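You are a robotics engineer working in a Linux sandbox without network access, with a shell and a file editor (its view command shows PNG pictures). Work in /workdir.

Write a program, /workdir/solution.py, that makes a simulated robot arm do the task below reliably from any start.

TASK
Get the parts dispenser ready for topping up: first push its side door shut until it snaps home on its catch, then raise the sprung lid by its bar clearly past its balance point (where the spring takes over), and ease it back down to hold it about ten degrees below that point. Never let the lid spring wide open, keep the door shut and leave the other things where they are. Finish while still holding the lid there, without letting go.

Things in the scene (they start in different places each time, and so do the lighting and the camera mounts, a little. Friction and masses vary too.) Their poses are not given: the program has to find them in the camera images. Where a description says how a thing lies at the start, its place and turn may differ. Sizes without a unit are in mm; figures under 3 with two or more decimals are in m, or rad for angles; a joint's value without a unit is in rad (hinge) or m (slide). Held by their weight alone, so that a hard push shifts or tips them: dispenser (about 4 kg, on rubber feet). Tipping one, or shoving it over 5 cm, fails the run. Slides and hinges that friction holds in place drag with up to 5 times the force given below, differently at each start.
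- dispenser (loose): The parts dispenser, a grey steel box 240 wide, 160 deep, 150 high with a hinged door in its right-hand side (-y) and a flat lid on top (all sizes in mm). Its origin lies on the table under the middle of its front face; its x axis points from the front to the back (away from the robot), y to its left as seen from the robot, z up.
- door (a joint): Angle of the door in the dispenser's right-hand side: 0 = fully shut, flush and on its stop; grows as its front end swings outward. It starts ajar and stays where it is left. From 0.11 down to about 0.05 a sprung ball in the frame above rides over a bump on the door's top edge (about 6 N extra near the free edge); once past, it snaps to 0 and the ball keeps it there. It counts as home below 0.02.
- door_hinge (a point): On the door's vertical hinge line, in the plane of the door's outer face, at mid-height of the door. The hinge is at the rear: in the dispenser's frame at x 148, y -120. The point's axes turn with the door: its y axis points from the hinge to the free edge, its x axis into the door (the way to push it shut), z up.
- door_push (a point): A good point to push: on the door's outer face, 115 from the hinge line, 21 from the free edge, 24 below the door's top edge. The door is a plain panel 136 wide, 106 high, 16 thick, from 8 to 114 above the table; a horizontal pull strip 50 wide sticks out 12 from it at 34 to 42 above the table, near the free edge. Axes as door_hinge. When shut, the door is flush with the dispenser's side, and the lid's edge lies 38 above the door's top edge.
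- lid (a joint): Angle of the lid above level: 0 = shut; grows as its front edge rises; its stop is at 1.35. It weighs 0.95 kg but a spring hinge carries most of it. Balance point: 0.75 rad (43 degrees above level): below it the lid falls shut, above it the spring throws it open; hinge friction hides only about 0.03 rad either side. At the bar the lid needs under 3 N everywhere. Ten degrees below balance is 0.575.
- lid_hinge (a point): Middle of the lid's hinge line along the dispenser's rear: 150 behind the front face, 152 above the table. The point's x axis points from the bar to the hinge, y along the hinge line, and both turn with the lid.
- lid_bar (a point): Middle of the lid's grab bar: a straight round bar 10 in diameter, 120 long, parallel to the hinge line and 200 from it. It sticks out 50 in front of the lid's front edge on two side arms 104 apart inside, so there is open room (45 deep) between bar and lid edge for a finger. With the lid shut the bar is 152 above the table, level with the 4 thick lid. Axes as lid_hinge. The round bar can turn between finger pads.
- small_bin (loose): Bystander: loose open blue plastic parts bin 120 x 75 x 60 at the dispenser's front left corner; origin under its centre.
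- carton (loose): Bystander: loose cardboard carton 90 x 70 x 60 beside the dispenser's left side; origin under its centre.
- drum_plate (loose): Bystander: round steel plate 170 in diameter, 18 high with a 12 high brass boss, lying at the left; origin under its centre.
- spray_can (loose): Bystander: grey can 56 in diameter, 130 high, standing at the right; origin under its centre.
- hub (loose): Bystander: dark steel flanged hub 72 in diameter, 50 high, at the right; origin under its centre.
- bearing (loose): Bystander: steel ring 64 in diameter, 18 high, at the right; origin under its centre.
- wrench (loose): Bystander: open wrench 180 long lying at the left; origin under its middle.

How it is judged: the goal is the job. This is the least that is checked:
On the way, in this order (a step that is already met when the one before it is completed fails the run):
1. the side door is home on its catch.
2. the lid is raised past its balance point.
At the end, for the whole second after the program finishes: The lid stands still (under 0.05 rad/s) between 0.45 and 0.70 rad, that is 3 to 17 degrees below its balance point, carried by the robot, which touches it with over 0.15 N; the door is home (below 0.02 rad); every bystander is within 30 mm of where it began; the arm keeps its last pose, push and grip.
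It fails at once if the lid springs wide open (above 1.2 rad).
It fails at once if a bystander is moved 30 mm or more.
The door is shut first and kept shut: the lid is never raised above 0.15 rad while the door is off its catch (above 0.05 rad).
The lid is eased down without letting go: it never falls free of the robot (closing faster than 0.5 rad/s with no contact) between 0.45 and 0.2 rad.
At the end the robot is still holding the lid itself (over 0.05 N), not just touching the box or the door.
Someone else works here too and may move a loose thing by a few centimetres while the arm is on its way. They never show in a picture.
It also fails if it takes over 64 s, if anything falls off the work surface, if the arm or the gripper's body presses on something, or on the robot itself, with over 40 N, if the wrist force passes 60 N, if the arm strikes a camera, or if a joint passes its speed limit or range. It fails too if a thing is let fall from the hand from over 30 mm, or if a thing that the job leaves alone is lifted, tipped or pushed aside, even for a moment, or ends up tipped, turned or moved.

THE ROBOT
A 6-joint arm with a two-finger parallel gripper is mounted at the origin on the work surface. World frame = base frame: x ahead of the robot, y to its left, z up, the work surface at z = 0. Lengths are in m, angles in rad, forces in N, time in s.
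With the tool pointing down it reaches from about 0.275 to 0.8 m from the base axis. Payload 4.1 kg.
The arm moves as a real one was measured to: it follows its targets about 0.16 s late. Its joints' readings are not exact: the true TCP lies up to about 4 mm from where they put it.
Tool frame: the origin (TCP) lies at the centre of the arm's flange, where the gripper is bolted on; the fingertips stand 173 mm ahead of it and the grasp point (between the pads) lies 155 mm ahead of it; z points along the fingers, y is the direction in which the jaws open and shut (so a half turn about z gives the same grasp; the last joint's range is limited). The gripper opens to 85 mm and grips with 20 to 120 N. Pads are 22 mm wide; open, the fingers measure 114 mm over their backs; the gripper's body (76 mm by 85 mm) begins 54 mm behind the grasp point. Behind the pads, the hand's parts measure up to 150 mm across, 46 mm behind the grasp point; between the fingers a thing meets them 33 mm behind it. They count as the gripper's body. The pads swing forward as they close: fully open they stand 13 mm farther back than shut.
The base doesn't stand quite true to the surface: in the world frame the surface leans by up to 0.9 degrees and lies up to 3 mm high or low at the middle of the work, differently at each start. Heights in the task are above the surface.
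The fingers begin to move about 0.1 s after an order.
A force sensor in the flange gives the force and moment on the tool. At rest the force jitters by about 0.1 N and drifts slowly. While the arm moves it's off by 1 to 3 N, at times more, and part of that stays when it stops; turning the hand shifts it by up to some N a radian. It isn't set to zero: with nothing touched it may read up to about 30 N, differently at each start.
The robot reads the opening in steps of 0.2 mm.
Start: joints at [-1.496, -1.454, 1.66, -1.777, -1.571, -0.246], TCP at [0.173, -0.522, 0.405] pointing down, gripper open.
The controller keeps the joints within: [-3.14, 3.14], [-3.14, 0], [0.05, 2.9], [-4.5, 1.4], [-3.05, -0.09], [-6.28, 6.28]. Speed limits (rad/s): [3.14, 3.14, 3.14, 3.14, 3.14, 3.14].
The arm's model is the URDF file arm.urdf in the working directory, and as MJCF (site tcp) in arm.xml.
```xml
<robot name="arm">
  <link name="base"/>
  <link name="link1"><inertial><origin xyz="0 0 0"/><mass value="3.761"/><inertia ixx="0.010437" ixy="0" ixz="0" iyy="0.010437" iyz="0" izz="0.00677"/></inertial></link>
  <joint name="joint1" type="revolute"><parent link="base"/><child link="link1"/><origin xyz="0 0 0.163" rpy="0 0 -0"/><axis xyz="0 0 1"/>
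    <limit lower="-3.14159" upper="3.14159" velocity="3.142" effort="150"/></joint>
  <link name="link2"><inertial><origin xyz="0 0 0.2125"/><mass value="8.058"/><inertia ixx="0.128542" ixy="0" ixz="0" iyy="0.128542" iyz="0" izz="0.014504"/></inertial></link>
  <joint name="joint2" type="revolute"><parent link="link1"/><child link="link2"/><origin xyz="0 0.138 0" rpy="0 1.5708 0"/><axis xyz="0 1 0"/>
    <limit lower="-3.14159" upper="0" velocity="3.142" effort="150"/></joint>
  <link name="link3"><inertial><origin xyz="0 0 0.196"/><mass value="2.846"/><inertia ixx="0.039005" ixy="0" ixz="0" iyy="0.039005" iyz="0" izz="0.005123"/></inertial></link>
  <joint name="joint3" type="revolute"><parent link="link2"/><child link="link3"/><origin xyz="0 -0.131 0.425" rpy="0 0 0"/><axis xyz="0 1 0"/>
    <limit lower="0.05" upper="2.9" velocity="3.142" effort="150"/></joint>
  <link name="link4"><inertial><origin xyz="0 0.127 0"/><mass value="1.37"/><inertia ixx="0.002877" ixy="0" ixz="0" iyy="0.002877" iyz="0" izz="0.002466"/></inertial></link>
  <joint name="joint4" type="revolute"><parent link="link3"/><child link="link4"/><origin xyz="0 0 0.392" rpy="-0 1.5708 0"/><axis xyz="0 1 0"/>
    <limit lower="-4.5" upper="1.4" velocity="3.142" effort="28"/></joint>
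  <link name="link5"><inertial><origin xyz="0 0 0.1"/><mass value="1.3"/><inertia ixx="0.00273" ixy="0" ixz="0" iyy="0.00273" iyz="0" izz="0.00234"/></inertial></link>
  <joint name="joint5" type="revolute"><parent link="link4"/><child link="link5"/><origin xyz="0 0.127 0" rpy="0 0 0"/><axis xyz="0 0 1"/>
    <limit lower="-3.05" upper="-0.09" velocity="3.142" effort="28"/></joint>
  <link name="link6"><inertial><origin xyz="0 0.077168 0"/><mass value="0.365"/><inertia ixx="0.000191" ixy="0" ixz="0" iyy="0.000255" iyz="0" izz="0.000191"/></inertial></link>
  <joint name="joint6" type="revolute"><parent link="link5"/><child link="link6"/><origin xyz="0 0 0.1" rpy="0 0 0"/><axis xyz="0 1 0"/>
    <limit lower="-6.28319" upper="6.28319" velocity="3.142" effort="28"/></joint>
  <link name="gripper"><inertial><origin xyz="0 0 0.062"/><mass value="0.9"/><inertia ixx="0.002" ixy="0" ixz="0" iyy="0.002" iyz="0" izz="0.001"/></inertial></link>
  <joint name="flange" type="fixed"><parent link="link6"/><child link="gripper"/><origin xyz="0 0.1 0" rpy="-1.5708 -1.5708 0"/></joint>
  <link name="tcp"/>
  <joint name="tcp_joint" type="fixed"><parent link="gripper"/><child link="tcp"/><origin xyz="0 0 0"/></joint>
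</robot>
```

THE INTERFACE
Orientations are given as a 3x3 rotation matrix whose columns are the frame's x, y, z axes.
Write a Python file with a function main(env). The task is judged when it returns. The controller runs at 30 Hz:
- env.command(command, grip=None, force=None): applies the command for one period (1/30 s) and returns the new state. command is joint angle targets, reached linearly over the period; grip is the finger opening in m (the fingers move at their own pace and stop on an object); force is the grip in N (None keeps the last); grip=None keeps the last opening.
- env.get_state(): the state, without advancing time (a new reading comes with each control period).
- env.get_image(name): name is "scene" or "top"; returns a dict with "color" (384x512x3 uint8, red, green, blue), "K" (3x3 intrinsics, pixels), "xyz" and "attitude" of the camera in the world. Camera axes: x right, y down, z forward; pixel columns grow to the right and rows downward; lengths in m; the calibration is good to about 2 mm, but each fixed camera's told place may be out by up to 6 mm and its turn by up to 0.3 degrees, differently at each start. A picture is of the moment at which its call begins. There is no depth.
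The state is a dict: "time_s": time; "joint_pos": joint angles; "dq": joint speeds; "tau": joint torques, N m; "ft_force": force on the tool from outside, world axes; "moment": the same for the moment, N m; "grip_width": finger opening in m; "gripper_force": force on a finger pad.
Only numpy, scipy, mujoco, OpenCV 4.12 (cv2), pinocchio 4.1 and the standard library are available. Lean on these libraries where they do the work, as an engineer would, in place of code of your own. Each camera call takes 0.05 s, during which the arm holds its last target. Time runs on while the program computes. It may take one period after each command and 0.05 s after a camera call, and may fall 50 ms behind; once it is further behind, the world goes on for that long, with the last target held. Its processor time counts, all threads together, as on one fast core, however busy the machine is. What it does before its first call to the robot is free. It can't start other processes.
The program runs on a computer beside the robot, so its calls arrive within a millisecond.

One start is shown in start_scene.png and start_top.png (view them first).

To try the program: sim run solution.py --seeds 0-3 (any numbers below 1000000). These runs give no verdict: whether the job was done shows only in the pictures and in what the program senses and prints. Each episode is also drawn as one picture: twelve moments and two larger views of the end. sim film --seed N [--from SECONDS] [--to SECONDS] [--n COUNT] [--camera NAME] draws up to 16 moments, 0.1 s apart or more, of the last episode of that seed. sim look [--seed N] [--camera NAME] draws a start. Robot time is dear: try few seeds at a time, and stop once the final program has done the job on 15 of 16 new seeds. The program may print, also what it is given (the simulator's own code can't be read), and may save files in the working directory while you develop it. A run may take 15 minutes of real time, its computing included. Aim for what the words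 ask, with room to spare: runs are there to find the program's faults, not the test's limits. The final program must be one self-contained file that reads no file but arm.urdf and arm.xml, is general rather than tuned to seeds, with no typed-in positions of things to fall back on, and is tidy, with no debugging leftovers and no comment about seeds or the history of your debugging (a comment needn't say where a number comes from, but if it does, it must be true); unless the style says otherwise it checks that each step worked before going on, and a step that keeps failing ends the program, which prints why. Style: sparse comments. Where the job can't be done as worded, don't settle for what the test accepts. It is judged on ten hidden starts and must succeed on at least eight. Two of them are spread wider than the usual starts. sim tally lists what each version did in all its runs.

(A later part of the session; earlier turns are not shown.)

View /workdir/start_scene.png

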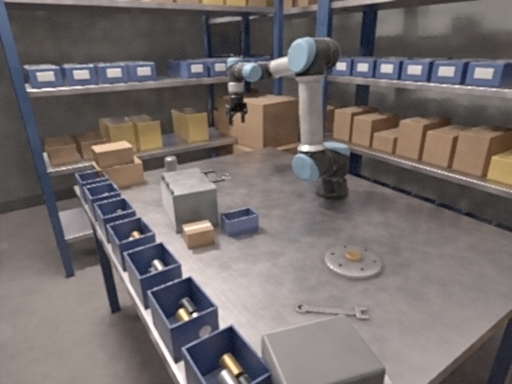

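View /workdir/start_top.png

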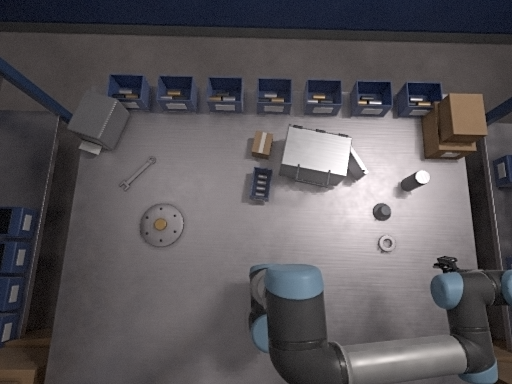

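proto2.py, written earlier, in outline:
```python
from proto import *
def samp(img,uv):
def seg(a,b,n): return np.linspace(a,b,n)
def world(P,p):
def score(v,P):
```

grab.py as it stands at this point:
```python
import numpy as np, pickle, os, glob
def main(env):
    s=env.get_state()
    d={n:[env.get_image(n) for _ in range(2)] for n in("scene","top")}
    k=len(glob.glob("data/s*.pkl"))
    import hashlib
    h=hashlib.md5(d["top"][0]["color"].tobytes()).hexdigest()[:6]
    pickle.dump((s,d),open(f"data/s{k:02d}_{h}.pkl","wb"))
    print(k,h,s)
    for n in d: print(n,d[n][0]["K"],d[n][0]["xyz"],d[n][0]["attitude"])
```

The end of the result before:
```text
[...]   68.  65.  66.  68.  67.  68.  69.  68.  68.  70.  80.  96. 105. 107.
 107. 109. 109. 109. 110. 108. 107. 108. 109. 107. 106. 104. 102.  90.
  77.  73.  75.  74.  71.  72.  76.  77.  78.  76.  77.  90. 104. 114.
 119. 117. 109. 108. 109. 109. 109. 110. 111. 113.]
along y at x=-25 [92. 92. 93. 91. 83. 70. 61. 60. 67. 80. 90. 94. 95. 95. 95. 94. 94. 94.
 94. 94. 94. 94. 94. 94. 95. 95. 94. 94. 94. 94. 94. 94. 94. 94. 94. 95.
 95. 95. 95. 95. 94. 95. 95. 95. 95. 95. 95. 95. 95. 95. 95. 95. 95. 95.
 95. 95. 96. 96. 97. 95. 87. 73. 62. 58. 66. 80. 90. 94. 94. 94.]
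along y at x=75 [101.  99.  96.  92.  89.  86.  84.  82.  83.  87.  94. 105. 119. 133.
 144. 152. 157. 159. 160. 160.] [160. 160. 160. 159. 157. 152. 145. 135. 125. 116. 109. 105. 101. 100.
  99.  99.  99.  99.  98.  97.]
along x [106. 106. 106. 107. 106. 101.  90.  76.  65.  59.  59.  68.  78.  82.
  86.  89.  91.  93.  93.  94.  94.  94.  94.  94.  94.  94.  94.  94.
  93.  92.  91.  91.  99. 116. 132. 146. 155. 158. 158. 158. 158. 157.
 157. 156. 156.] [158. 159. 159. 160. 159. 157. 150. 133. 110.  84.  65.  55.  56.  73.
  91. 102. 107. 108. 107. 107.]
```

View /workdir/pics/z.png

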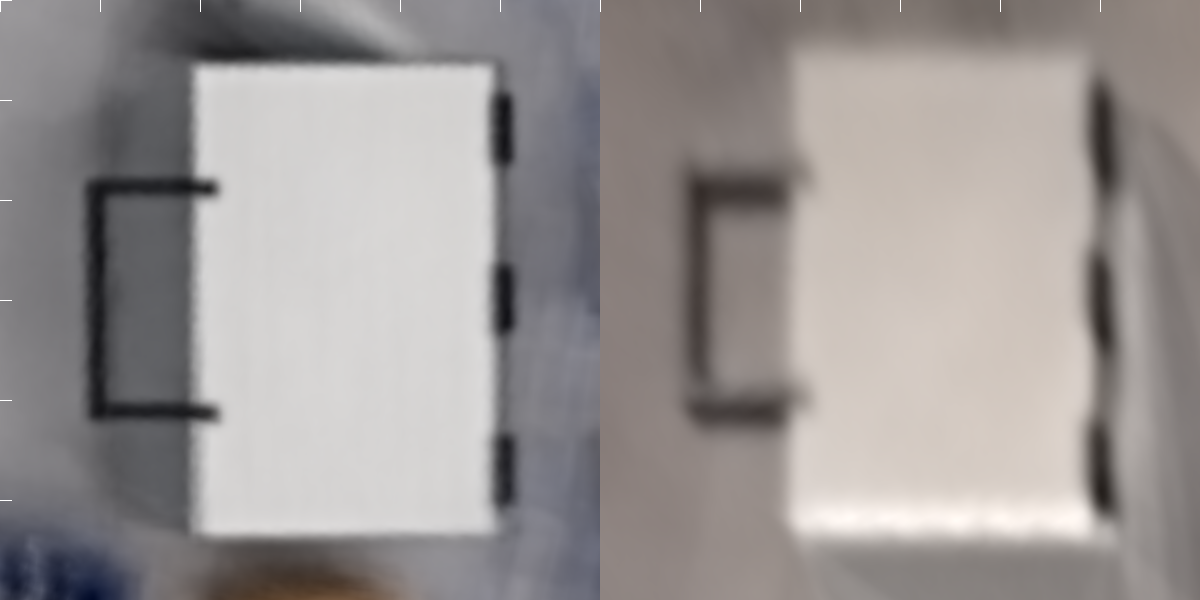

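```bash
cd /workdir; cat > proto3.py <<'E'
from proto2 import *
PP=np.load('data/poses.npy')
def door_pt(a,r,t,z):
    a=np.asarray(a)[...,None]
    return np.stack(np.broadcast_arrays(.148-r*np.cos(a)-t*np.sin(a),-.12-r*np.sin(a)+t*np.cos(a),z+0*a),-1)
A=[];M=[]
for d,p in zip(D,PP):
    v=View(d['top']); a=np.arange(.1,1.4,.01)
    def px(q): return v.px(q@Rz(p[2]).T+[*p[:2],0])
    r=np.linspace(.06,.13,15)
    L=lambda t:samp(v.g,px(door_pt(a,r,t,.114))).mean(1)
    bump=samp(v.dark,px(door_pt(a,np.linspace(.117,.125,3),.008,.116))).max(1)
    s=bump+np.abs(L(.004)-L(-.004))+np.abs(L(.012)-L(.02))
    s2=bump+2*L(.008)-L(-.005)-L(.021)
    k=s2.argmax(); far=np.abs(a-a[k])>.15
    print(np.round([a[s.argmax()],a[k],a[bump.argmax()],s2[k],s2[far].max(),bump.max()],2))
    o=door_pt(a[k],.07,.008,.114)[0]@Rz(p[2]).T+[*p[:2],0]
    A.append(v.plane(v.rgb,o,p[2]+a[k],.001,(200,200)))
g=np.vstack([np.hstack(A[i:i+6]) for i in(0,6)]+[np.hstack(A[12:]+[np.mean(A,0)]*2)])
cv2.imwrite('pics/z.png',g[...,::-1].astype(np.uint8))
v=[View(d['top']) for d in D]
im=np.min([x.plane(x.rgb/np.median(x.rgb)*128,np.array([.55,-.2,.1]),0,.0015,(600,800)) for x in v],0)
for x in range(0,600): 
    if abs(((x-299.5)*1.5+550+.75)%100)<1.5: im[::4,x]=(255,0,0)
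for y in range(0,800): 
    if abs(((y-399.5)*1.5-200+.75)%100)<1.5: im[y,::4]=(255,0,0)
cv2.imwrite('pics/z2.png',np.clip(im,0,255)[...,::-1].astype(np.uint8))
E
python3 proto3.py
```

View /workdir/pics/z.png

View /workdir/pics/z2.png

```text
[0.12 0.44 0.1  1.23 0.02 0.39]
[0.16 0.58 0.24 0.79 0.18 0.31]
[0.14 0.37 0.35 0.74 0.08 0.38]
[0.68 0.68 0.67 1.23 0.13 0.4 ]
[0.13 0.34 0.45 1.41 0.04 0.4 ]
[0.15 0.44 0.1  1.03 0.13 0.4 ]
[0.16 0.58 0.14 0.8  0.2  0.4 ]
[0.74 0.74 0.71 0.54 0.14 0.38]
[0.72 0.72 0.68 1.09 0.27 0.4 ]
[0.2  0.64 0.15 0.95 0.5  0.4 ]
[0.16 0.39 0.36 0.94 0.03 0.37]
[0.54 0.54 0.12 0.97 0.16 0.4 ]
[0.18 0.5  0.15 0.77 0.52 0.4 ]
[0.12 0.36 0.33 0.7  0.08 0.4 ]
[0.16 0.6  0.12 1.38 0.02 0.4 ]
[0.56 0.56 0.55 1.04 0.01 0.32]
```

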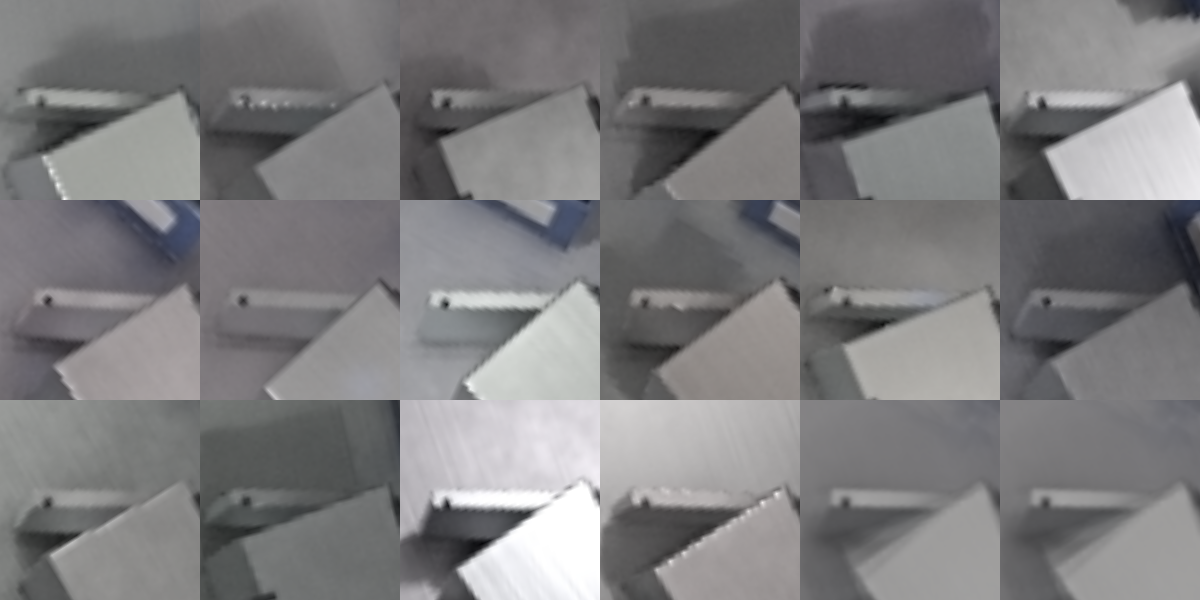

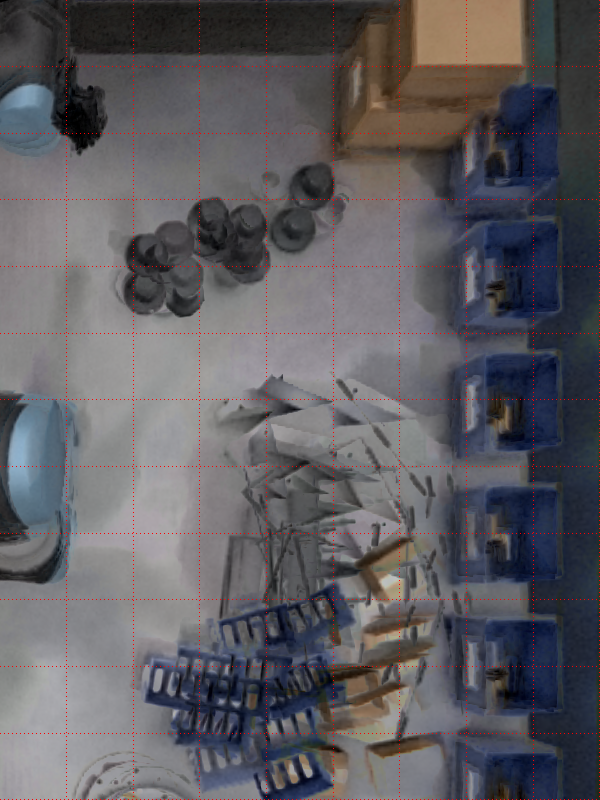

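```bash
cd /workdir; cat > solution.py <<'E'
"""Shut the dispenser's side door, raise its lid past balance and hold it ten degrees below."""
import cv2
import mujoco
import numpy as np
from scipy.spatial.transform import Rotation

DT = 1 / 30
TRIES = 3
UP = np.array([0.0, 0.0, 1.0])

# Gripper
TIP, GRASP, PAD_HALF = 0.173, 0.155, 0.011
BAR_OPENING, BAR_GRIP = 0.040, 30.0

# Dispenser, in its own frame
LID_Z, LID_RADIUS, BAR_DIAMETER = 0.152, 0.200, 0.010
BAR = np.array([-0.050, 0.0, LID_Z])
DOOR_HINGE, DOOR_TOP = np.array([0.148, -0.120]), 0.114
PUSH_RADIUS, PUSH_Z, FRAME_Z, HOVER_Z = 0.112, 0.094, 0.132, 0.205
LID_PEAK, LID_HOLD = 0.95, 0.575

# Dark lines in the lid's plane (bar, side arms, hinge knuckles) and the lid's outline
DARK_LINES = ([((-0.05, -0.06), (-0.05, 0.06))]
              + [((-0.05, y), (0.0, y)) for y in (-0.056, 0.056)]
              + [((0.15, y - 0.018), (0.15, y + 0.018)) for y in (-0.085, 0.0, 0.085)])
LID_EDGES = ([((0.0, a), (0.0, b)) for a, b in ((-0.11, -0.065), (-0.045, 0.045), (0.065, 0.11))]
             + [((x, y), (x + 0.065, y)) for x in (0.005, 0.075) for y in (-0.118, 0.118)])


class StepFailed(Exception):
    pass


def turn(axis, angle):
    return Rotation.from_euler(axis, angle).as_matrix()


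def to_world(pose, points):
    """Dispenser frame to world, for a pose (x, y, yaw)."""
    return np.asarray(points) @ turn("z", pose[2]).T + [pose[0], pose[1], 0.0]


def door_point(angle, radius, depth, z):
    """Point `radius` from the door's hinge and `depth` behind its outer face."""
    c, s = np.cos(angle), np.sin(angle)
    return np.stack(np.broadcast_arrays(DOOR_HINGE[0] - radius * c - depth * s,
                                        DOOR_HINGE[1] - radius * s + depth * c, z), -1)


def ease(duration):
    t = np.linspace(0, 1, int(np.ceil(duration / DT)) + 1)[1:]
    return t ** 3 * (10 - 15 * t + 6 * t * t)


def lid_line(a, b, count):
    return np.linspace((*a, LID_Z), (*b, LID_Z), count)


class View:
    """One camera's picture; `shift` corrects the camera's told place."""
    DARK = np.vstack([lid_line(a, b, int(np.hypot(*np.subtract(a, b)) / 0.005)) for a, b in DARK_LINES])
    EDGES = np.vstack([lid_line(a, b, 10) for a, b in LID_EDGES])

    def __init__(self, shots, shift):
        shot = shots[0]
        self.P = shot["K"] @ shot["attitude"].T @ np.c_[np.eye(3), -(shot["xyz"] + shift)]
        grey = np.mean([s["color"].max(2) for s in shots], 0).astype(np.float32)
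        self.light = cv2.GaussianBlur(np.log(grey + 12), (0, 0), 0.6)
        disc = cv2.getStructuringElement(cv2.MORPH_ELLIPSE, (7, 7))
        self.dark = np.minimum(cv2.morphologyEx(self.light, cv2.MORPH_BLACKHAT, disc), 0.4)

    def pixels(self, points):
        u = points @ self.P[:, :3].T + self.P[:, 3]
        return u[..., :2] / u[..., 2:]

    @staticmethod
    def sample(image, uv):
        flat = uv.reshape(len(uv), -1, 2).astype(np.float32)
        return cv2.remap(image, flat, None, cv2.INTER_LINEAR).reshape(uv.shape[:-1])

    def dark_from_above(self, corner, yaw, cell, size):
        axes = turn("z", yaw)[:, :2] * cell
        H = self.P @ np.vstack([np.c_[axes, corner], [0, 0, 1]])
        return cv2.warpPerspective(self.dark, H, (size, size), flags=cv2.INTER_LINEAR | cv2.WARP_INVERSE_MAP)

    def score(self, poses):
        """How well the shut lid fits the picture at each pose."""
        turns = turn("z", poses[:, 2]).transpose(0, 2, 1)
        origins = (poses * [1, 1, 0])[:, None]
        dark = self.sample(self.dark, self.pixels(self.DARK @ turns + origins))
        uv = self.pixels(self.EDGES @ turns + origins).reshape(len(poses), len(LID_EDGES), -1, 2)
        along = uv[:, :, -1:] - uv[:, :, :1]
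        normal = along[..., ::-1] * [1, -1] / np.linalg.norm(along, axis=-1, keepdims=True)
        contrast = (self.sample(self.light, uv + normal) - self.sample(self.light, uv - normal)).mean(-1)
        return dark.mean(1) + 0.3 * np.sqrt(np.minimum(np.abs(contrast), 1) + 0.02).mean(1)


def search(views, slack, centre, size, yaws):
    """Coarse pose, by matching the lid's dark lines in views rectified to the lid's plane."""
    cell, origin = 0.004, np.array([0.07, 0.14])
    lines, plain = np.zeros((2, 71, 61), np.float32)
    for line in DARK_LINES:
        a, b = np.rint((np.array(line) + origin) / cell * 16).astype(int).tolist()
        cv2.line(lines, a, b, 1, 2, cv2.LINE_8, 4)
    plain[10:61, 23:50] = plain[26:45, 9:15] = 1
    template = lines / lines.sum() - plain / plain.sum()
    found = []
    for yaw in yaws:
        R = turn("z", yaw)
        corner = np.array([*centre, LID_Z]) - R @ [size * cell / 2, size * cell / 2, 0]
        match = sum(cv2.dilate(cv2.matchTemplate(v.dark_from_above(corner, yaw, cell, size), template,
                                                 cv2.TM_CCORR), np.ones((k, k)))
                    for v, k in zip(views, slack))
        _, best, _, at = cv2.minMaxLoc(match)
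        found.append((best, *(corner[:2] + R[:2, :2] @ (np.array(at) * cell + origin)), yaw))
    best, *pose = max(found)
    return np.array(pose), best


def refine(views, pose, span):
    grid = np.stack(np.meshgrid(*[np.linspace(-1, 1, 9)] * 3), -1).reshape(-1, 3)
    for scale in (1.0, 0.3, 0.1):
        poses = pose + grid * span * scale
        pose = poses[sum(v.score(poses) for v in views).argmax()]
    return pose


class Eyes:
    """Keeps the dispenser's pose (x, y, yaw) up to date."""
    CAMERAS = ("top", "scene")

    def __init__(self, env):
        self.env = env
        self.shifts = np.zeros((2, 3))
        self.pose = self.door_angle = None

    def views(self):
        return [View([self.env.get_image(name) for _ in range(2)], shift)
                for name, shift in zip(self.CAMERAS, self.shifts)]

    def survey(self):
        """First look, with the arm out of the way; also makes the two cameras agree."""
        top, scene = self.views()
        pose, match = search((top, scene), (1, 5), (0.55, 0.0), 240, np.radians(np.arange(-75, 76, 3)))
        if match < 0.25:
            raise StepFailed(f"no dispenser in the pictures (match {match:.2f})")
        above = refine([top], pose, [0.01, 0.01, 0.06])
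        aside = refine([scene], above, [0.025, 0.025, 0.04])
        # The low scene camera is as good as the top one only across its line of sight.
        across = scene.P[0, :2] - scene.pixels(to_world(above, BAR))[0] * scene.P[2, :2]
        across /= np.linalg.norm(across)
        self.pose = above + np.r_[across * (across @ (aside - above)[:2]) / 2, 0]
        self.door_angle = self.find_door(top, above)
        self.shifts[:, :2] += self.pose[:2] - np.array([above, aside])[:, :2]

    @staticmethod
    def find_door(top, pose):
        """The door's top edge is a light strip with the dark catch bump near its end."""
        angles = np.arange(0.1, 1.5, 0.01)

        def along(image, radii, depth):
            points = to_world(pose, door_point(angles[:, None], radii, depth, DOOR_TOP))
            return top.sample(image, top.pixels(points))

        outside, strip, inside = (along(top.light, np.linspace(0.06, 0.13, 15), d).mean(1)
                                  for d in (-0.005, 0.008, 0.021))
        bump = along(top.dark, np.linspace(0.118, 0.126, 3), 0.009).max(1)
        return angles[np.argmax(bump + 2 * (strip - np.maximum(outside, inside)))]

    def moved(self):
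        """Look again; True if the dispenser is not where it was."""
        views = self.views()
        pose, match = search(views, (1, 1), to_world(self.pose, [0.05, 0, 0])[:2], 120,
                             self.pose[2] + np.radians(np.arange(-21, 22, 3)))
        if match < 0.1:
            raise StepFailed(f"lost sight of the dispenser (match {match:.2f})")
        poses = np.array([refine(views, p, [0.008, 0.008, 0.04]) for p in (pose, self.pose)])
        pose = poses[sum(v.score(poses) for v in views).argmax()]
        shift = np.linalg.norm(to_world(pose, View.DARK) - to_world(self.pose, View.DARK), axis=1).max()
        if shift < 0.006:
            return False
        print(f"the dispenser has moved by {shift * 1000:.0f} mm")
        self.pose = pose
        return True


class Arm:
    """Cartesian control of the fingertips: `p` and `R` are the commanded pose."""

    def __init__(self, env):
        self.env = env
        self.model = mujoco.MjModel.from_xml_path("arm.xml")
        self.data = mujoco.MjData(self.model)
        self.site = self.model.site("tcp").id
        self.state = env.get_state()
        self.q = np.array(self.state["joint_pos"])
        self.p, self.R = self.fk(self.q)
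        self.bias = np.array(self.state["ft_force"])

    def fk(self, q):
        self.data.qpos[:] = q
        mujoco.mj_kinematics(self.model, self.data)
        mujoco.mj_comPos(self.model, self.data)
        R = self.data.site_xmat[self.site].reshape(3, 3).copy()
        return self.data.site_xpos[self.site] + TIP * R[:, 2], R

    def ik(self, p, R):
        q, J = self.q.copy(), np.zeros((6, 6))
        for _ in range(20):
            now, turned = self.fk(q)
            error = np.r_[p - now, Rotation.from_matrix(R @ turned.T).as_rotvec()]
            if np.abs(error).max() < 1e-6:
                low, high = self.model.jnt_range.T
                if np.all((low < q) & (q < high)) and np.abs(q - self.q).max() < 2.5 * DT:
                    return q
                break
            mujoco.mj_jac(self.model, self.data, J[:3], J[3:], now, self.model.site_bodyid[self.site])
            q += np.linalg.solve(J.T @ J + 1e-6 * np.eye(6), J.T @ error)
        raise StepFailed(f"cannot reach {np.round(p, 3)}")

    @property
    def tip(self):
        return self.fk(self.state["joint_pos"])[0]

    @property
    def force(self):
        return self.state["ft_force"] - self.bias

    def facing(self, R):
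        """R or its half turn about the fingers, whichever is nearer."""
        return R if R[:, 1] @ self.R[:, 1] > 0 else R * [-1, -1, 1]

    def step(self, p, R=None):
        R = self.R if R is None else R
        self.q = self.ik(p, R)
        self.p, self.R = np.array(p), R
        self.state = self.env.command(self.q)

    def grip(self, width, force=None):
        self.state = self.env.command(self.q, grip=width, force=force)

    def wait(self, duration):
        for _ in range(round(duration / DT)):
            self.step(self.p)

    def tare(self):
        readings = []
        for _ in range(4):
            self.step(self.p)
            readings.append(self.state["ft_force"])
        self.bias = np.mean(readings, 0)

    def follow(self, path, limit):
        """Run through (p, R) poses and come to rest; fail on a force over `limit`."""
        for p, R in path + path[-1:] * 7:
            self.step(p, R)
            force = np.linalg.norm(self.force)
            if force > limit:
                self.step(self.p + (self.tip - self.p) * 0.5)
                raise StepFailed(f"met {force:.0f} N on the way, at {np.round(self.tip, 3)}")

    def move(self, p, R=None, speed=0.25, limit=20.0):
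        spin = Rotation.from_matrix((self.R if R is None else R) @ self.R.T).as_rotvec()
        duration = 0.3 + max(np.linalg.norm(p - self.p) / speed, np.linalg.norm(spin) / 0.8)
        self.follow([(self.p + s * (p - self.p), Rotation.from_rotvec(s * spin).as_matrix() @ self.R)
                     for s in ease(duration)], limit)

    def rise(self):
        self.move(np.r_[self.p[:2], max(self.p[2], HOVER_Z)], speed=0.2)

    def touch(self, direction, reach, force, speed):
        """Creep until `force` pushes back, ease off, and return where that was."""
        start = self.p
        for distance in np.arange(0, reach, speed * DT):
            self.step(start + distance * direction)
            if -self.force @ direction > force:
                contact = self.tip
                self.step(self.p - direction * ((self.p - contact) @ direction + 0.002))
                self.wait(0.2)
                return contact
        raise StepFailed(f"felt nothing within {reach * 1000:.0f} mm")


def hover(arm, eyes, point, R):
    """Stand above a point of the dispenser, following it if it is moved meanwhile."""
    arm.rise()
    for _ in range(TRIES):
        arm.move(to_world(eyes.pose, [*point[:2], HOVER_Z]), arm.facing(turn("z", eyes.pose[2]) @ R))
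        if not eyes.moved():
            arm.tare()
            return
    raise StepFailed("the dispenser keeps moving")


def shut_door(arm, eyes, attempt):
    # The shut fingers lean outward, which keeps the hand off the lid; their inner edge pushes.
    lean = turn("x", np.radians(25))
    R = lean @ np.array([[0, 1, 0], [1, 0, 0], [0, 0, -1.0]])
    edge = lean @ [0, PAD_HALF, 0]

    def pusher(angle, z=PUSH_Z):
        return door_point(angle, PUSH_RADIUS, 0.0, z) - edge

    wide, near = eyes.door_angle + 0.35 + 0.1 * attempt, 0.25
    arm.grip(0.0, 60.0)
    hover(arm, eyes, pusher(wide), R)
    arm.move(to_world(eyes.pose, pusher(wide)), speed=0.08, limit=8.0)
    if eyes.moved():
        raise StepFailed("the dispenser was moved")
    arm.tare()
    pose = eyes.pose
    inward = turn("z", pose[2])[:, 1]
    arm.follow([(to_world(pose, pusher(wide + s * (near - wide))), arm.R)
                for s in ease(0.5 + 2.2 * (wide - near))], limit=15.0)
    stop = arm.touch(inward, 0.05, 15.0 + 3 * attempt, 0.012)

    # Home means flush: feel the door, then the frame above it.
    depths = []
    for z in (PUSH_Z, FRAME_Z):
        clear = stop - 0.007 * inward
        arm.move(clear, limit=30.0)
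        arm.move(clear + (z - PUSH_Z) * UP, speed=0.1)
        arm.tare()
        depths.append(arm.touch(inward, 0.025, 2.5, 0.008) @ inward)
    arm.move(arm.p - 0.025 * inward, speed=0.1)
    proud = depths[1] - depths[0]
    if abs(proud) > 0.002:
        raise StepFailed(f"the door is {proud * 1000:.1f} mm from flush")
    print(f"door home, {proud * 1000:.1f} mm from flush")


def holds_bar(arm):
    return abs(arm.state["grip_width"] - BAR_DIAMETER) < 0.004 and arm.state["gripper_force"] > 5


def grasp_bar(arm, eyes, attempt):
    arm.grip(BAR_OPENING, BAR_GRIP)
    point = BAR + [(0.0, -0.008, 0.008)[attempt], 0, GRASP - TIP]
    hover(arm, eyes, point, np.array([[0, 1, 0], [1, 0, 0], [0, 0, -1.0]]))
    arm.move(to_world(eyes.pose, point), speed=0.05, limit=7.0)
    arm.tare()

    # Feel for the bar with the rear finger, so that the jaws shut on it without dragging the box.
    back = turn("z", eyes.pose[2])[:, 0]
    play = (arm.state["grip_width"] - BAR_DIAMETER) / 2
    contact = arm.touch(-back, 2 * play + 0.003, 2.0, 0.01)
    arm.move(arm.p + back * ((contact - arm.p) @ back + play), speed=0.06)
    arm.tare()
    arm.grip(0.0, BAR_GRIP)
    arm.wait(1.0)
    if not holds_bar(arm):
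        width = arm.state["grip_width"]
        arm.grip(BAR_OPENING)
        arm.wait(0.6)
        raise StepFailed(f"the jaws shut to {width * 1000:.1f} mm, not on the bar")


class Lid:
    """Swings the gripped lid about its hinge, giving way to forces that would shift the box."""
    GIVE, DEADBAND, LIMIT = 0.0004, 3.0, 25.0

    def __init__(self, arm, yaw):
        self.arm = arm
        self.back, self.side, _ = turn("z", yaw).T
        self.centre = arm.p + LID_RADIUS * self.back
        self.target = 0.0

    @property
    def angle(self):
        spoke = self.arm.tip - self.centre
        return np.arctan2(spoke[2], -spoke @ self.back)

    def swing(self, goal, duration):
        arm = self.arm
        for angle in np.r_[self.target + ease(duration) * (goal - self.target), [goal] * 15]:
            spoke = np.sin(angle) * UP - np.cos(angle) * self.back
            for axis in (spoke, self.side):
                load = arm.force @ axis
                self.centre += axis * self.GIVE * DT * (load - np.clip(load, -self.DEADBAND, self.DEADBAND))
            arm.step(self.centre + LID_RADIUS * spoke)
            self.target = angle
            if not holds_bar(arm):
                raise StepFailed(f"lost the bar at {self.angle:.2f} rad")
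            if np.linalg.norm(arm.force) > self.LIMIT:
                raise StepFailed(f"the lid binds at {self.angle:.2f} rad")
        if abs(self.angle - goal) > 0.03:
            raise StepFailed(f"the lid is at {self.angle:.2f} rad, not {goal:.2f}")


def insist(name, action):
    for attempt in range(TRIES):
        try:
            return action(attempt)
        except StepFailed as reason:
            print(f"{name}, try {attempt + 1}: {reason}")
    raise StepFailed(f"{name} failed {TRIES} times")


def main(env):
    cv2.setNumThreads(1)
    arm, eyes = Arm(env), Eyes(env)
    try:
        insist("finding the dispenser", lambda attempt: eyes.survey())
        insist("shutting the door", lambda attempt: shut_door(arm, eyes, attempt))
        insist("grasping the bar", lambda attempt: grasp_bar(arm, eyes, attempt))
        lid = Lid(arm, eyes.pose[2])
        lid.swing(LID_PEAK, 4.5)
        print(f"lid raised to {lid.angle:.2f} rad")
        lid.swing(LID_HOLD, 2.5)
        arm.wait(0.7)
        print(f"holding the lid at {lid.angle:.2f} rad")
    except StepFailed as reason:
        print(f"stopped: {reason}")
E
cat > devtail.py <<'E'

_main = main
class _Env:
    def __init__(s, env): s.env=env; s.log=[]; s.ims=[]
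    def get_state(s): return s.env.get_state()
    def command(s,q,grip=None,force=None):
        st=s.env.command(q,grip=grip,force=force); s.log.append((np.array(q),st)); return st
    def get_image(s,n):
        im=s.env.get_image(n); s.ims.append((n,s.env.get_state()['time_s'],im)); return im
_swing=Lid.swing
def _sw(self,g,d):
    _swing(self,g,d)
    for n in('top','scene'): self.arm.env.get_image(n)
Lid.swing=_sw
def main(env):
    import pickle
    e=_Env(env)
    try: _main(e)
    finally:
        for n in('top','scene'): e.get_image(n)
        x=e.ims[0][2]['xyz']; tag='%d'%(abs(x[0]*1e6)%1e4)
        print('log',tag)
        pickle.dump((e.log,e.ims),open(f'data/run_{tag}.pkl','wb'))
E
cat > offline.py <<'E'
import pickle,glob,numpy as np,time,solution as S
class E:
    def __init__(s,d): s.d=d; s.k=0
    def get_image(s,n): s.k+=1; return s.d[n][s.k%2]
for f in sorted(glob.glob("data/s*.pkl")):
    e=S.Eyes(E(pickle.load(open(f,'rb'))[1])); t=time.process_time(); e.survey(); t1=time.process_time(); m=e.moved()
    print(np.round(e.pose,3),round(e.door_angle,2),np.round(e.shifts[:,:2].ravel()*1e3,1),m,round(t1-t,2),round(time.process_time()-t1,2))
E
OMP_NUM_THREADS=1 python3 offline.py
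```

```text
[ 0.574  0.106 -0.299] 0.45 [  1.7  -1.1 -10.8 -13.6] False 0.13 0.11
[ 0.586  0.056 -0.215] 0.6 [ -5.6   3.2  -3.1 -18. ] False 0.13 0.11
[0.482 0.071 0.13 ] 0.38 [-0.2  0.2 -4.6 -7.3] False 0.12 0.11
[ 0.541  0.044 -0.492] 0.7 [-3.8  2.2 13.1 13.5] False 0.13 0.11
[ 0.598  0.188 -0.188] 0.35 [ 1.2 -0.7 -0.1  2.4] False 0.11 0.1
[0.558 0.044 0.057] 0.44 [-2.8  1.7  2.2 -2.7] False 0.13 0.11
[0.561 0.147 0.325] 0.6 [ 0.  -0.   1.9  3.1] False 0.14 0.11
[0.542 0.077 0.026] 0.75 [ 1.7 -1.1 -0.8  2.7] False 0.13 0.12
[0.565 0.155 0.328] 0.73 [-0.4  0.3 -2.9 -5.3] False 0.13 0.11
[0.548 0.069 0.377] 0.65 [ -3.3   1.9  -2.1 -11.2] False 0.12 0.09
[ 0.535 -0.046 -0.654] 0.4 [ 5.3 -2.9 -7.8 -1.7] False 0.12 0.12
[ 0.61  -0.032 -0.114] 0.54 [ -1.9   0.9  -4.4 -13.4] False 0.14 0.12
[ 0.544  0.07  -0.028] 0.51 [ 0.1 -0.1 -0.5 -0.7] False 0.14 0.11
[ 0.611  0.044 -0.144] 0.38 [-3.9  2.2  4.2 -1.6] False 0.12 0.11
[ 0.522 -0.049 -0.227] 0.61 [  0.3  -0.2  -9.1 -15.2] False 0.12 0.11
[ 0.504  0.151 -0.211] 0.57 [ -1.1   0.8  -6.1 -11.1] False 0.13 0.12
```

```bash
cd /workdir; sed -i 's|self.pose = above + np.r_\[across \* (across @ (aside - above)\[:2\]) / 2, 0\]|gap = aside - above\n        self.pose = above + np.r_[across * (across @ gap[:2]), gap[2]] / 2|' solution.py; cat solution.py devtail.py > dev.py; time sim run dev.py --seeds 0-1; ls pics
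```

```text
seed 0: ran (36.5 s, 0.37 s of it while the program computed)
  peaks (forces smoothed over 0.04 s; joint_speed as a share of its limit): {'wrist_N': 18.77, 'joint_speed': 0.38}
  printed:
    door home, -0.3 mm from flush
    lid raised to 0.95 rad
    holding the lid at 0.58 rad
    log 4628
seed 1: ran (35.83 s, 0.37 s of it while the program computed)
  peaks (forces smoothed over 0.04 s; joint_speed as a share of its limit): {'wrist_N': 15.12, 'joint_speed': 0.33}
  printed:
    door home, 0.2 mm from flush
    lid raised to 0.95 rad
    holding the lid at 0.58 rad
    log 2294
seed 0 drawn, picture: /workdir/pics/film_18_0.png
seed 1 drawn, picture: /workdir/pics/film_18_1.png
2 run
film_18_0.png
film_18_1.png
look_1.png
scenes.png
tops.png
z.png
z2.png

real	0m34.531s
user	0m0.028s
sys	0m0.004s
```

View /workdir/pics/film_18_0.png

```bash
cd /workdir; cat > plot.py <<'E'
import pickle,sys,numpy as np,cv2,solution as S
class E:
    def __init__(s,st): s.st=st
    def get_state(s): return s.st
def load(tag):
    log,ims=pickle.load(open(f'data/run_{tag}.pkl','rb')); a=S.Arm(E(log[0][1]))
    t=np.array([s['time_s'] for q,s in log]); F=np.array([s['ft_force'] for q,s in log]); F-=F[0]
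    C=np.array([a.fk(q)[0] for q,s in log]); P=np.array([a.fk(s['joint_pos'])[0] for q,s in log])
    W=np.array([[s['grip_width']*1e3,s['gripper_force']] for q,s in log])
    return t,F,C,P,W,ims
def panel(t,Y,lo,hi,h=260,w=1500,st=5):
    im=np.full((h,w,3),255,np.uint8); X=(t-t[0])/(t[-1]-t[0])*w
    for v in np.arange(lo,hi,st):
        y=int(h-(v-lo)/(hi-lo)*h); cv2.line(im,(0,y),(w,y),(220,220,220)); cv2.putText(im,f'{v:g}',(0,y),0,.35,(0,0,0))
    for s in range(int(t[0])+1,int(t[-1])+1):
        x=int((s-t[0])/(t[-1]-t[0])*w); cv2.line(im,(x,0),(x,h),(230,230,230)); cv2.putText(im,str(s),(x,10),0,.35,(0,0,0))
    for k,c in zip(range(Y.shape[1]),((0,0,255),(0,150,0),(255,0,0))):
        cv2.polylines(im,[np.c_[X,h-(Y[:,k]-lo)/(hi-lo)*h].astype(np.int32)],False,c)
    return im
if __name__=="__main__":
    out=[]
    for tag in sys.argv[1:]:
        t,F,C,P,W,ims=load(tag)
        out+=[panel(t,F,-20,20),panel(t,np.c_[W,P[:,2]*200],0,70,h=140,st=10),panel(t,(C-P)*1e3,-4,4,h=120,st=1)]
    cv2.imwrite('pics/z.png',np.vstack(out))
E
python3 plot.py 4628 2294
```

View /workdir/pics/z.png

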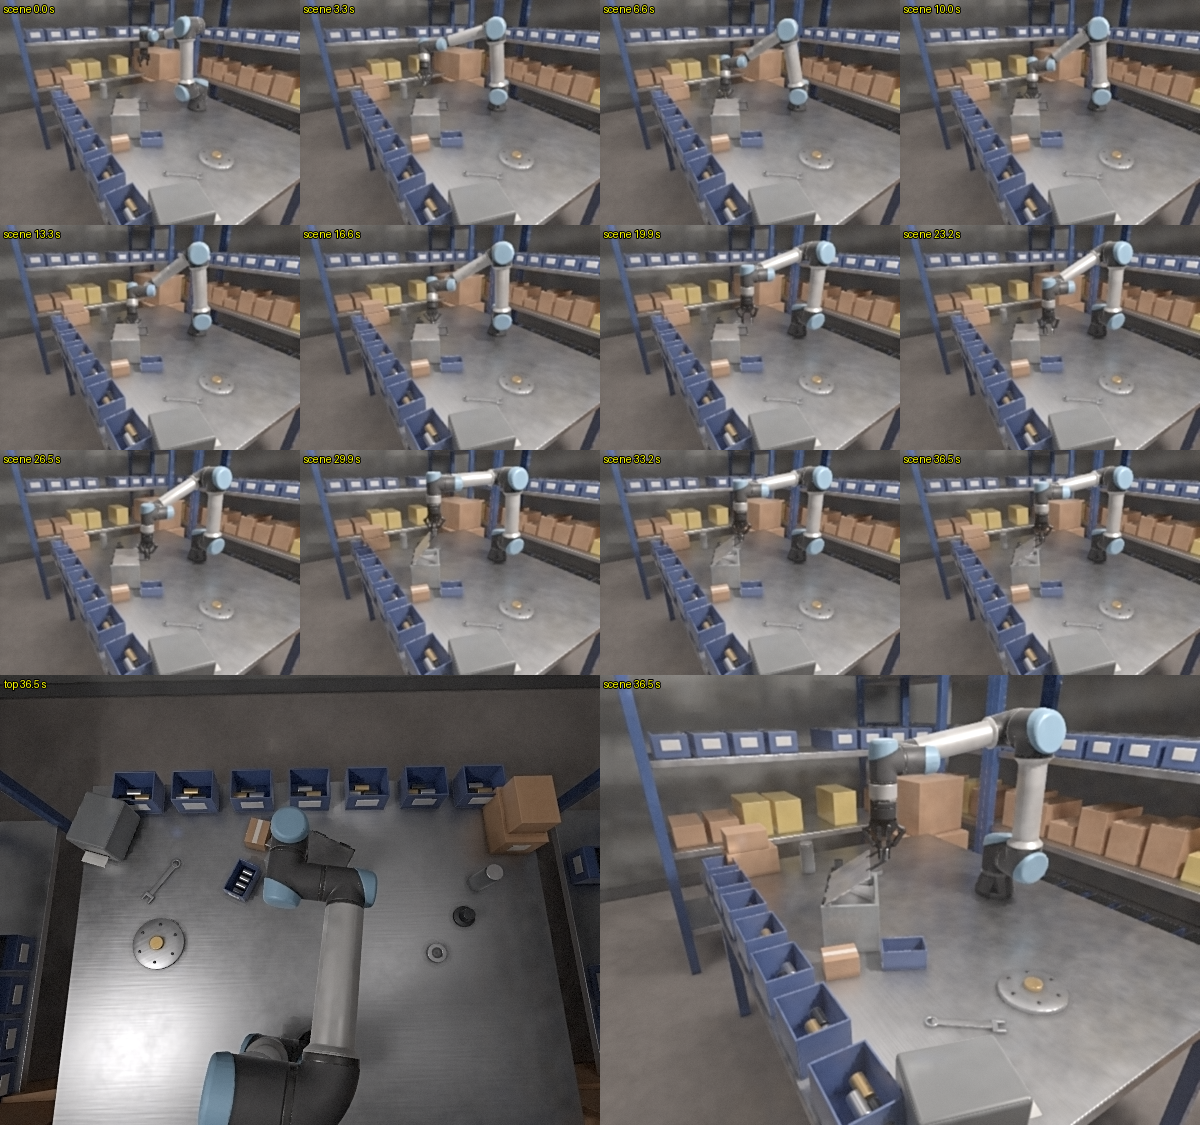

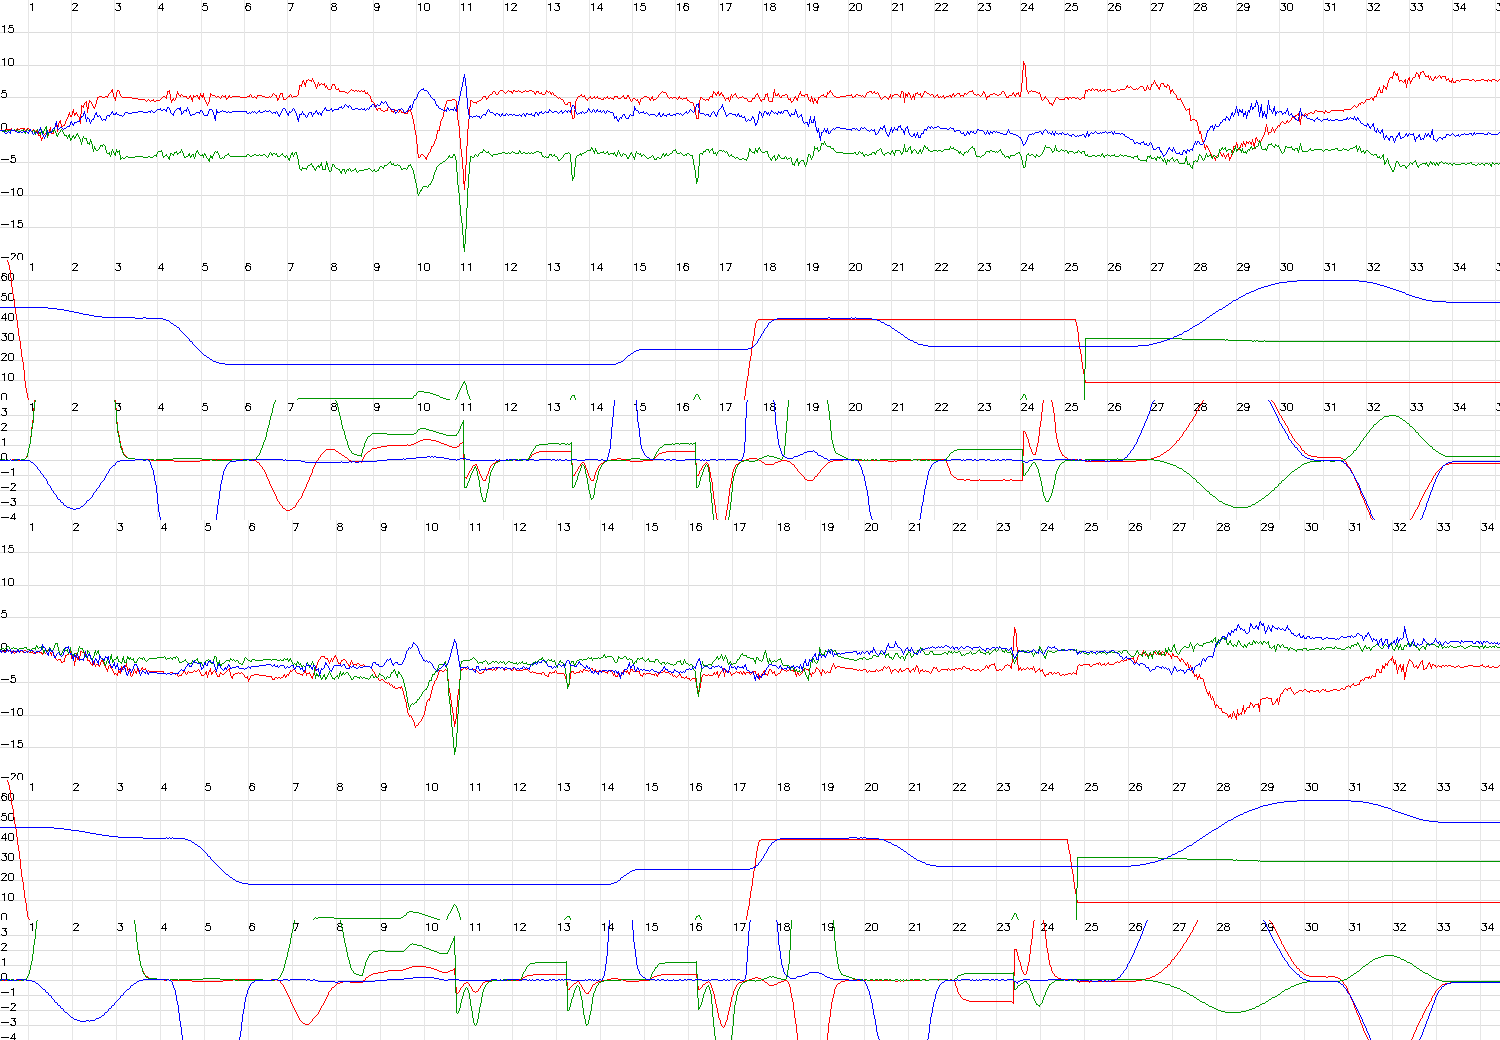

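```bash
cd /workdir; cat > check.py <<'E'
import sys,numpy as np,cv2,solution as S
from plot import load
class E:
    def __init__(s,ims): s.ims=list(ims)
    def get_image(s,n):
        m,t,im=s.ims.pop(0); assert m==n; return im
def lidpts(p,a):
    q=p-[.15,0,.152]; return q@S.turn('y',a).T+[.15,0,.152]
BOX=[((x,y,0),(x,y,.15)) for x in(0,.16) for y in(-.12,.12)]+[((0,.12,z),(.16,.12,z)) for z in(0,.15)]+[((.16,-.12,0),(.16,.12,0))]
def run(tag):
    t,F,C,P,W,ims=load(tag)
    e=S.Eyes(E(ims[:4])); e.survey(); p0=e.pose.copy()
    looks=[ims[i:i+4] for i in range(4,len(ims)-6,4)]
    for L in looks:
        e.env=E(L); e.moved()
    tiles=[]; res=[]
    for n,tt,im in (ims[-5],ims[-1]):
        v=S.View([im],e.shifts[1]); A=np.arange(0,1.36,.005)
        pts=np.vstack([S.lid_line((-.05,y),(0.005,y),12) for y in(.056,-.056)]+[S.lid_line((-.05,.06),(-.05,.025),6)])
        sc=v.sample(v.dark,v.pixels(np.array([S.to_world(e.pose,lidpts(pts,a)) for a in A]))).mean(1)
        a=A[sc.argmax()]; res.append(a)
        c=v.pixels(S.to_world(e.pose,[.05,0,.18])).astype(int); x0,y0=c[0]-60,c[1]-70; k=3
        T=cv2.resize(im['color'][y0:y0+140,x0:x0+120],None,fx=k,fy=k,interpolation=cv2.INTER_CUBIC)
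        T=(255*(T/255.)**.7).astype(np.uint8)
        nom=(S.LID_PEAK,S.LID_HOLD)[len(res)-1]
        dots=[lidpts(np.array([x,y,.152]),nom) for x,y in((-.05,.06),(-.05,-.06),(0,.118),(0,-.118),(.075,.118),(.15,.118))]
        for q in dots: cv2.circle(T,tuple(((v.pixels(S.to_world(e.pose,q))-[x0,y0]+.5)*k).astype(int).tolist()),2,(255,0,0),-1)
        for q in [(0,.12,0),(.16,.12,0),(.16,-.12,0),(0,.12,.15)]: cv2.circle(T,tuple(((v.pixels(S.to_world(e.pose,q))-[x0,y0]+.5)*k).astype(int).tolist()),2,(0,255,0),-1)
        cv2.putText(T,f'{tag} {a:.2f}',(3,14),0,.5,(255,255,0)); tiles.append(T)
    print(tag,np.round(e.pose,3),'door',round(e.door_angle,2),'image lid angles',np.round(res,3),'end width',W[-1].round(1))
    return np.hstack(tiles),e,looks
if __name__=="__main__":
    T=[run(t)[0] for t in sys.argv[1:]]
    if len(T)%2: T.append(T[0]*0)
    cv2.imwrite('pics/z.png',np.vstack([np.hstack(T[i:i+2]) for i in range(0,len(T),2)])[...,::-1])
E
cat > movetest.py <<'E'
from check import *
import io,contextlib
rng=np.random.default_rng(0); rows=[]
for tag in sys.argv[1:]:
    t,F,C,P,W,ims=load(tag)
    e=S.Eyes(E(ims[:4])); e.survey()
    looks=[ims[i:i+4] for i in range(4,len(ims)-6,4)]
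    rows.append(np.hstack([L[k][2]['color'][70:270,130:370] if k==0 else L[k][2]['color'][110:310,100:340] for L in looks[:3] for k in(0,2)]))
    for L in looks:
        e.env=E(L); e.moved(); p0=e.pose.copy(); errs=[]
        for i in range(6):
            a=rng.uniform(0,6.3); e.pose=p0+[.04*np.cos(a),.04*np.sin(a),rng.uniform(-.15,.15)]; e.env=E(L)
            with contextlib.redirect_stdout(io.StringIO()): e.moved()
            errs.append((e.pose-p0)*[1e3,1e3,57.3])
        e.pose=p0; e.env=E(L); V=e.views()
        m=[S.search(v,(1,1),S.to_world(p0,[.05,0,0])[:2],120,p0[2]+np.radians(np.arange(-21,22,3)))[1] for v in([V[0]],[V[1]],V)]
        print(tag,round(L[0][1],1),np.abs(errs).max(0).round(1),np.round(m,2))
cv2.imwrite('pics/z2.png',np.vstack(rows)[...,::-1])
E
python3 check.py 4628 2294; python3 movetest.py 4628 2294
```

View /workdir/pics/z.png

View /workdir/pics/z2.png

```text
4628 [ 0.541  0.044 -0.49 ] door 0.71 image lid angles [1.   0.55] end width [ 8.7 29.2]
2294 [ 0.574  0.106 -0.296] door 0.45 image lid angles [0.93 0.55] end width [ 8.7 29.2]
4628 3.4 [0.2 0.3 0.2] [0.26 0.13 0.4 ]
4628 5.8 [0.1 0.3 0.2] [0.27 0.11 0.38]
4628 19.8 [1.7 2.2 0.1] [0.1  0.15 0.23]
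2294 3.8 [0.3 0.4 0.2] [0.21 0.22 0.43]
2294 6.2 [0.3 0.2 0.2] [0.21 0.2  0.41]
2294 19.5 [0.1 1.2 0.1] [0.16 0.25 0.29]
```

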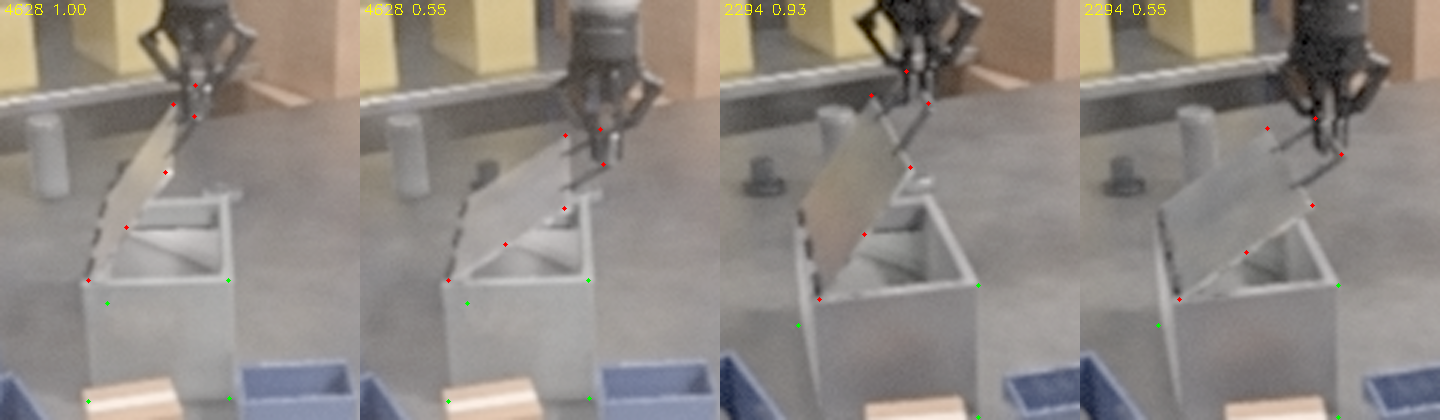

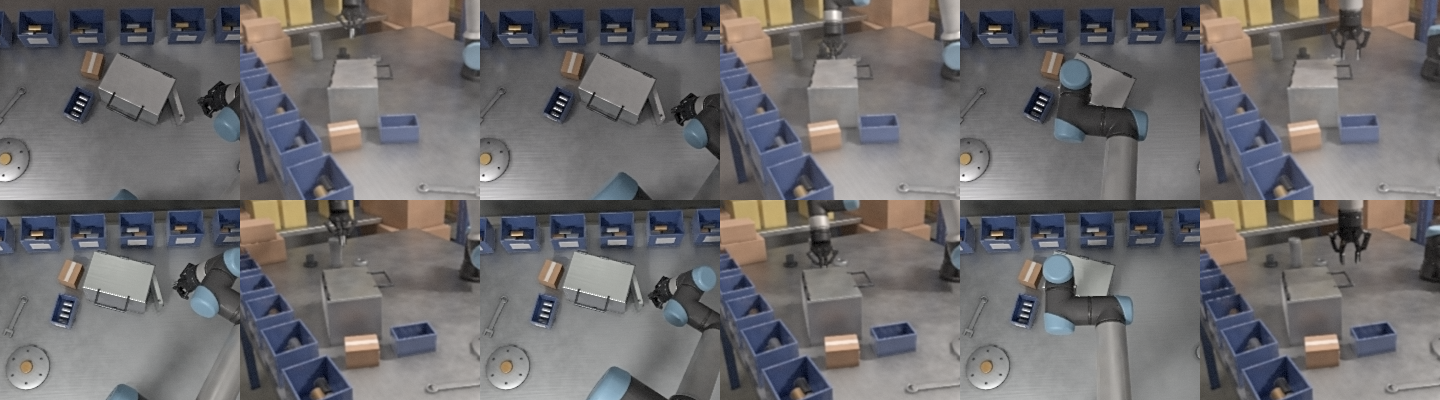

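```bash
cd /workdir; python3 - <<'E'
from plot import *
np.set_printoptions(precision=2,suppress=True,linewidth=200)
for tag,a in(('4628',23.7),('2294',23.0)):
    t,F,C,P,W,ims=load(tag); m=(t>a)&(t<a+.6); print(np.c_[t,F,W][m])
    m=(t>1.5)&(t<6.5); print('pad free',W[m,1].min(),W[m,1].max())
    m=(t>12.9)&(t<13.8); print(W[m,1])
E
```

```text
[[23.73  5.24 -4.33 -0.43 40.07  0.  ]
 [23.77  5.29 -3.9  -0.48 40.07  0.  ]
 [23.8   5.52 -3.85 -0.54 40.07  0.  ]
 [23.83  5.8  -3.89 -0.7  40.07  0.  ]
 [23.87  5.22 -3.71 -0.69 40.07  0.  ]
 [23.9   5.61 -3.56 -0.87 40.07  0.  ]
 [23.93  5.81 -3.39 -1.02 40.07  0.  ]
 [23.97  5.22 -3.41 -1.23 40.07  0.  ]
 [24.    5.14 -3.77 -1.12 40.07  0.  ]
 [24.03  7.92 -4.83 -1.78 40.07  1.28]
 [24.07 10.61 -5.73 -2.43 40.07  2.72]
 [24.1   9.91 -5.68 -2.02 40.07  2.45]
 [24.13  6.32 -3.88 -1.74 40.07  0.3 ]
 [24.17  5.68 -3.56 -0.89 40.07  0.  ]
 [24.2   5.99 -3.88 -0.65 40.07  0.  ]
 [24.23  6.06 -3.78 -0.62 40.07  0.  ]
 [24.27  5.91 -3.7  -0.53 40.07  0.  ]]
pad free 0.0 0.0
[0.   0.   0.   0.   0.   0.   0.   0.   0.   0.   0.   0.   0.   0.   0.   0.   0.   0.   0.   0.22 1.36 2.36 2.21 0.42 0.   0.   0.  ]
[[23.03 -3.12  0.07  0.23 40.07  0.  ]
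 [23.07 -2.99  0.6   0.44 40.07  0.  ]
 [23.1  -3.13  0.18  0.28 40.07  0.  ]
 [23.13 -3.02 -0.27  0.21 40.07  0.  ]
 [23.17 -2.74 -0.43  0.2  40.07  0.  ]
 [23.2  -2.42  0.14  0.18 40.07  0.  ]
 [23.23 -2.3  -0.37  0.14 40.07  0.  ]
 [23.27 -2.37 -0.32 -0.03 40.07  0.  ]
 [23.3  -2.51 -0.22  0.28 40.07  0.  ]
 [23.33 -2.86 -0.47  0.36 40.07  0.08]
 [23.37  0.7  -1.68 -0.82 40.07  1.77]
 [23.4   3.4  -2.04 -1.34 40.07  3.06]
 [23.43  2.37 -1.51 -0.82 40.07  2.81]
 [23.47 -1.42 -0.8  -0.49 40.07  0.67]
 [23.5  -3.19 -0.2  -0.04 40.07  0.  ]
 [23.53 -2.66 -0.29 -0.28 40.07  0.  ]
 [23.57 -3.11 -0.06 -0.31 40.07  0.  ]]
pad free 0.0 0.0
[0.   0.   0.   0.   0.   0.   0.   0.   0.05 1.04 1.99 1.89 0.29 0.   0.   0.   0.   0.   0.   0.   0.   0.   0.   0.   0.   0.   0.  ]
```

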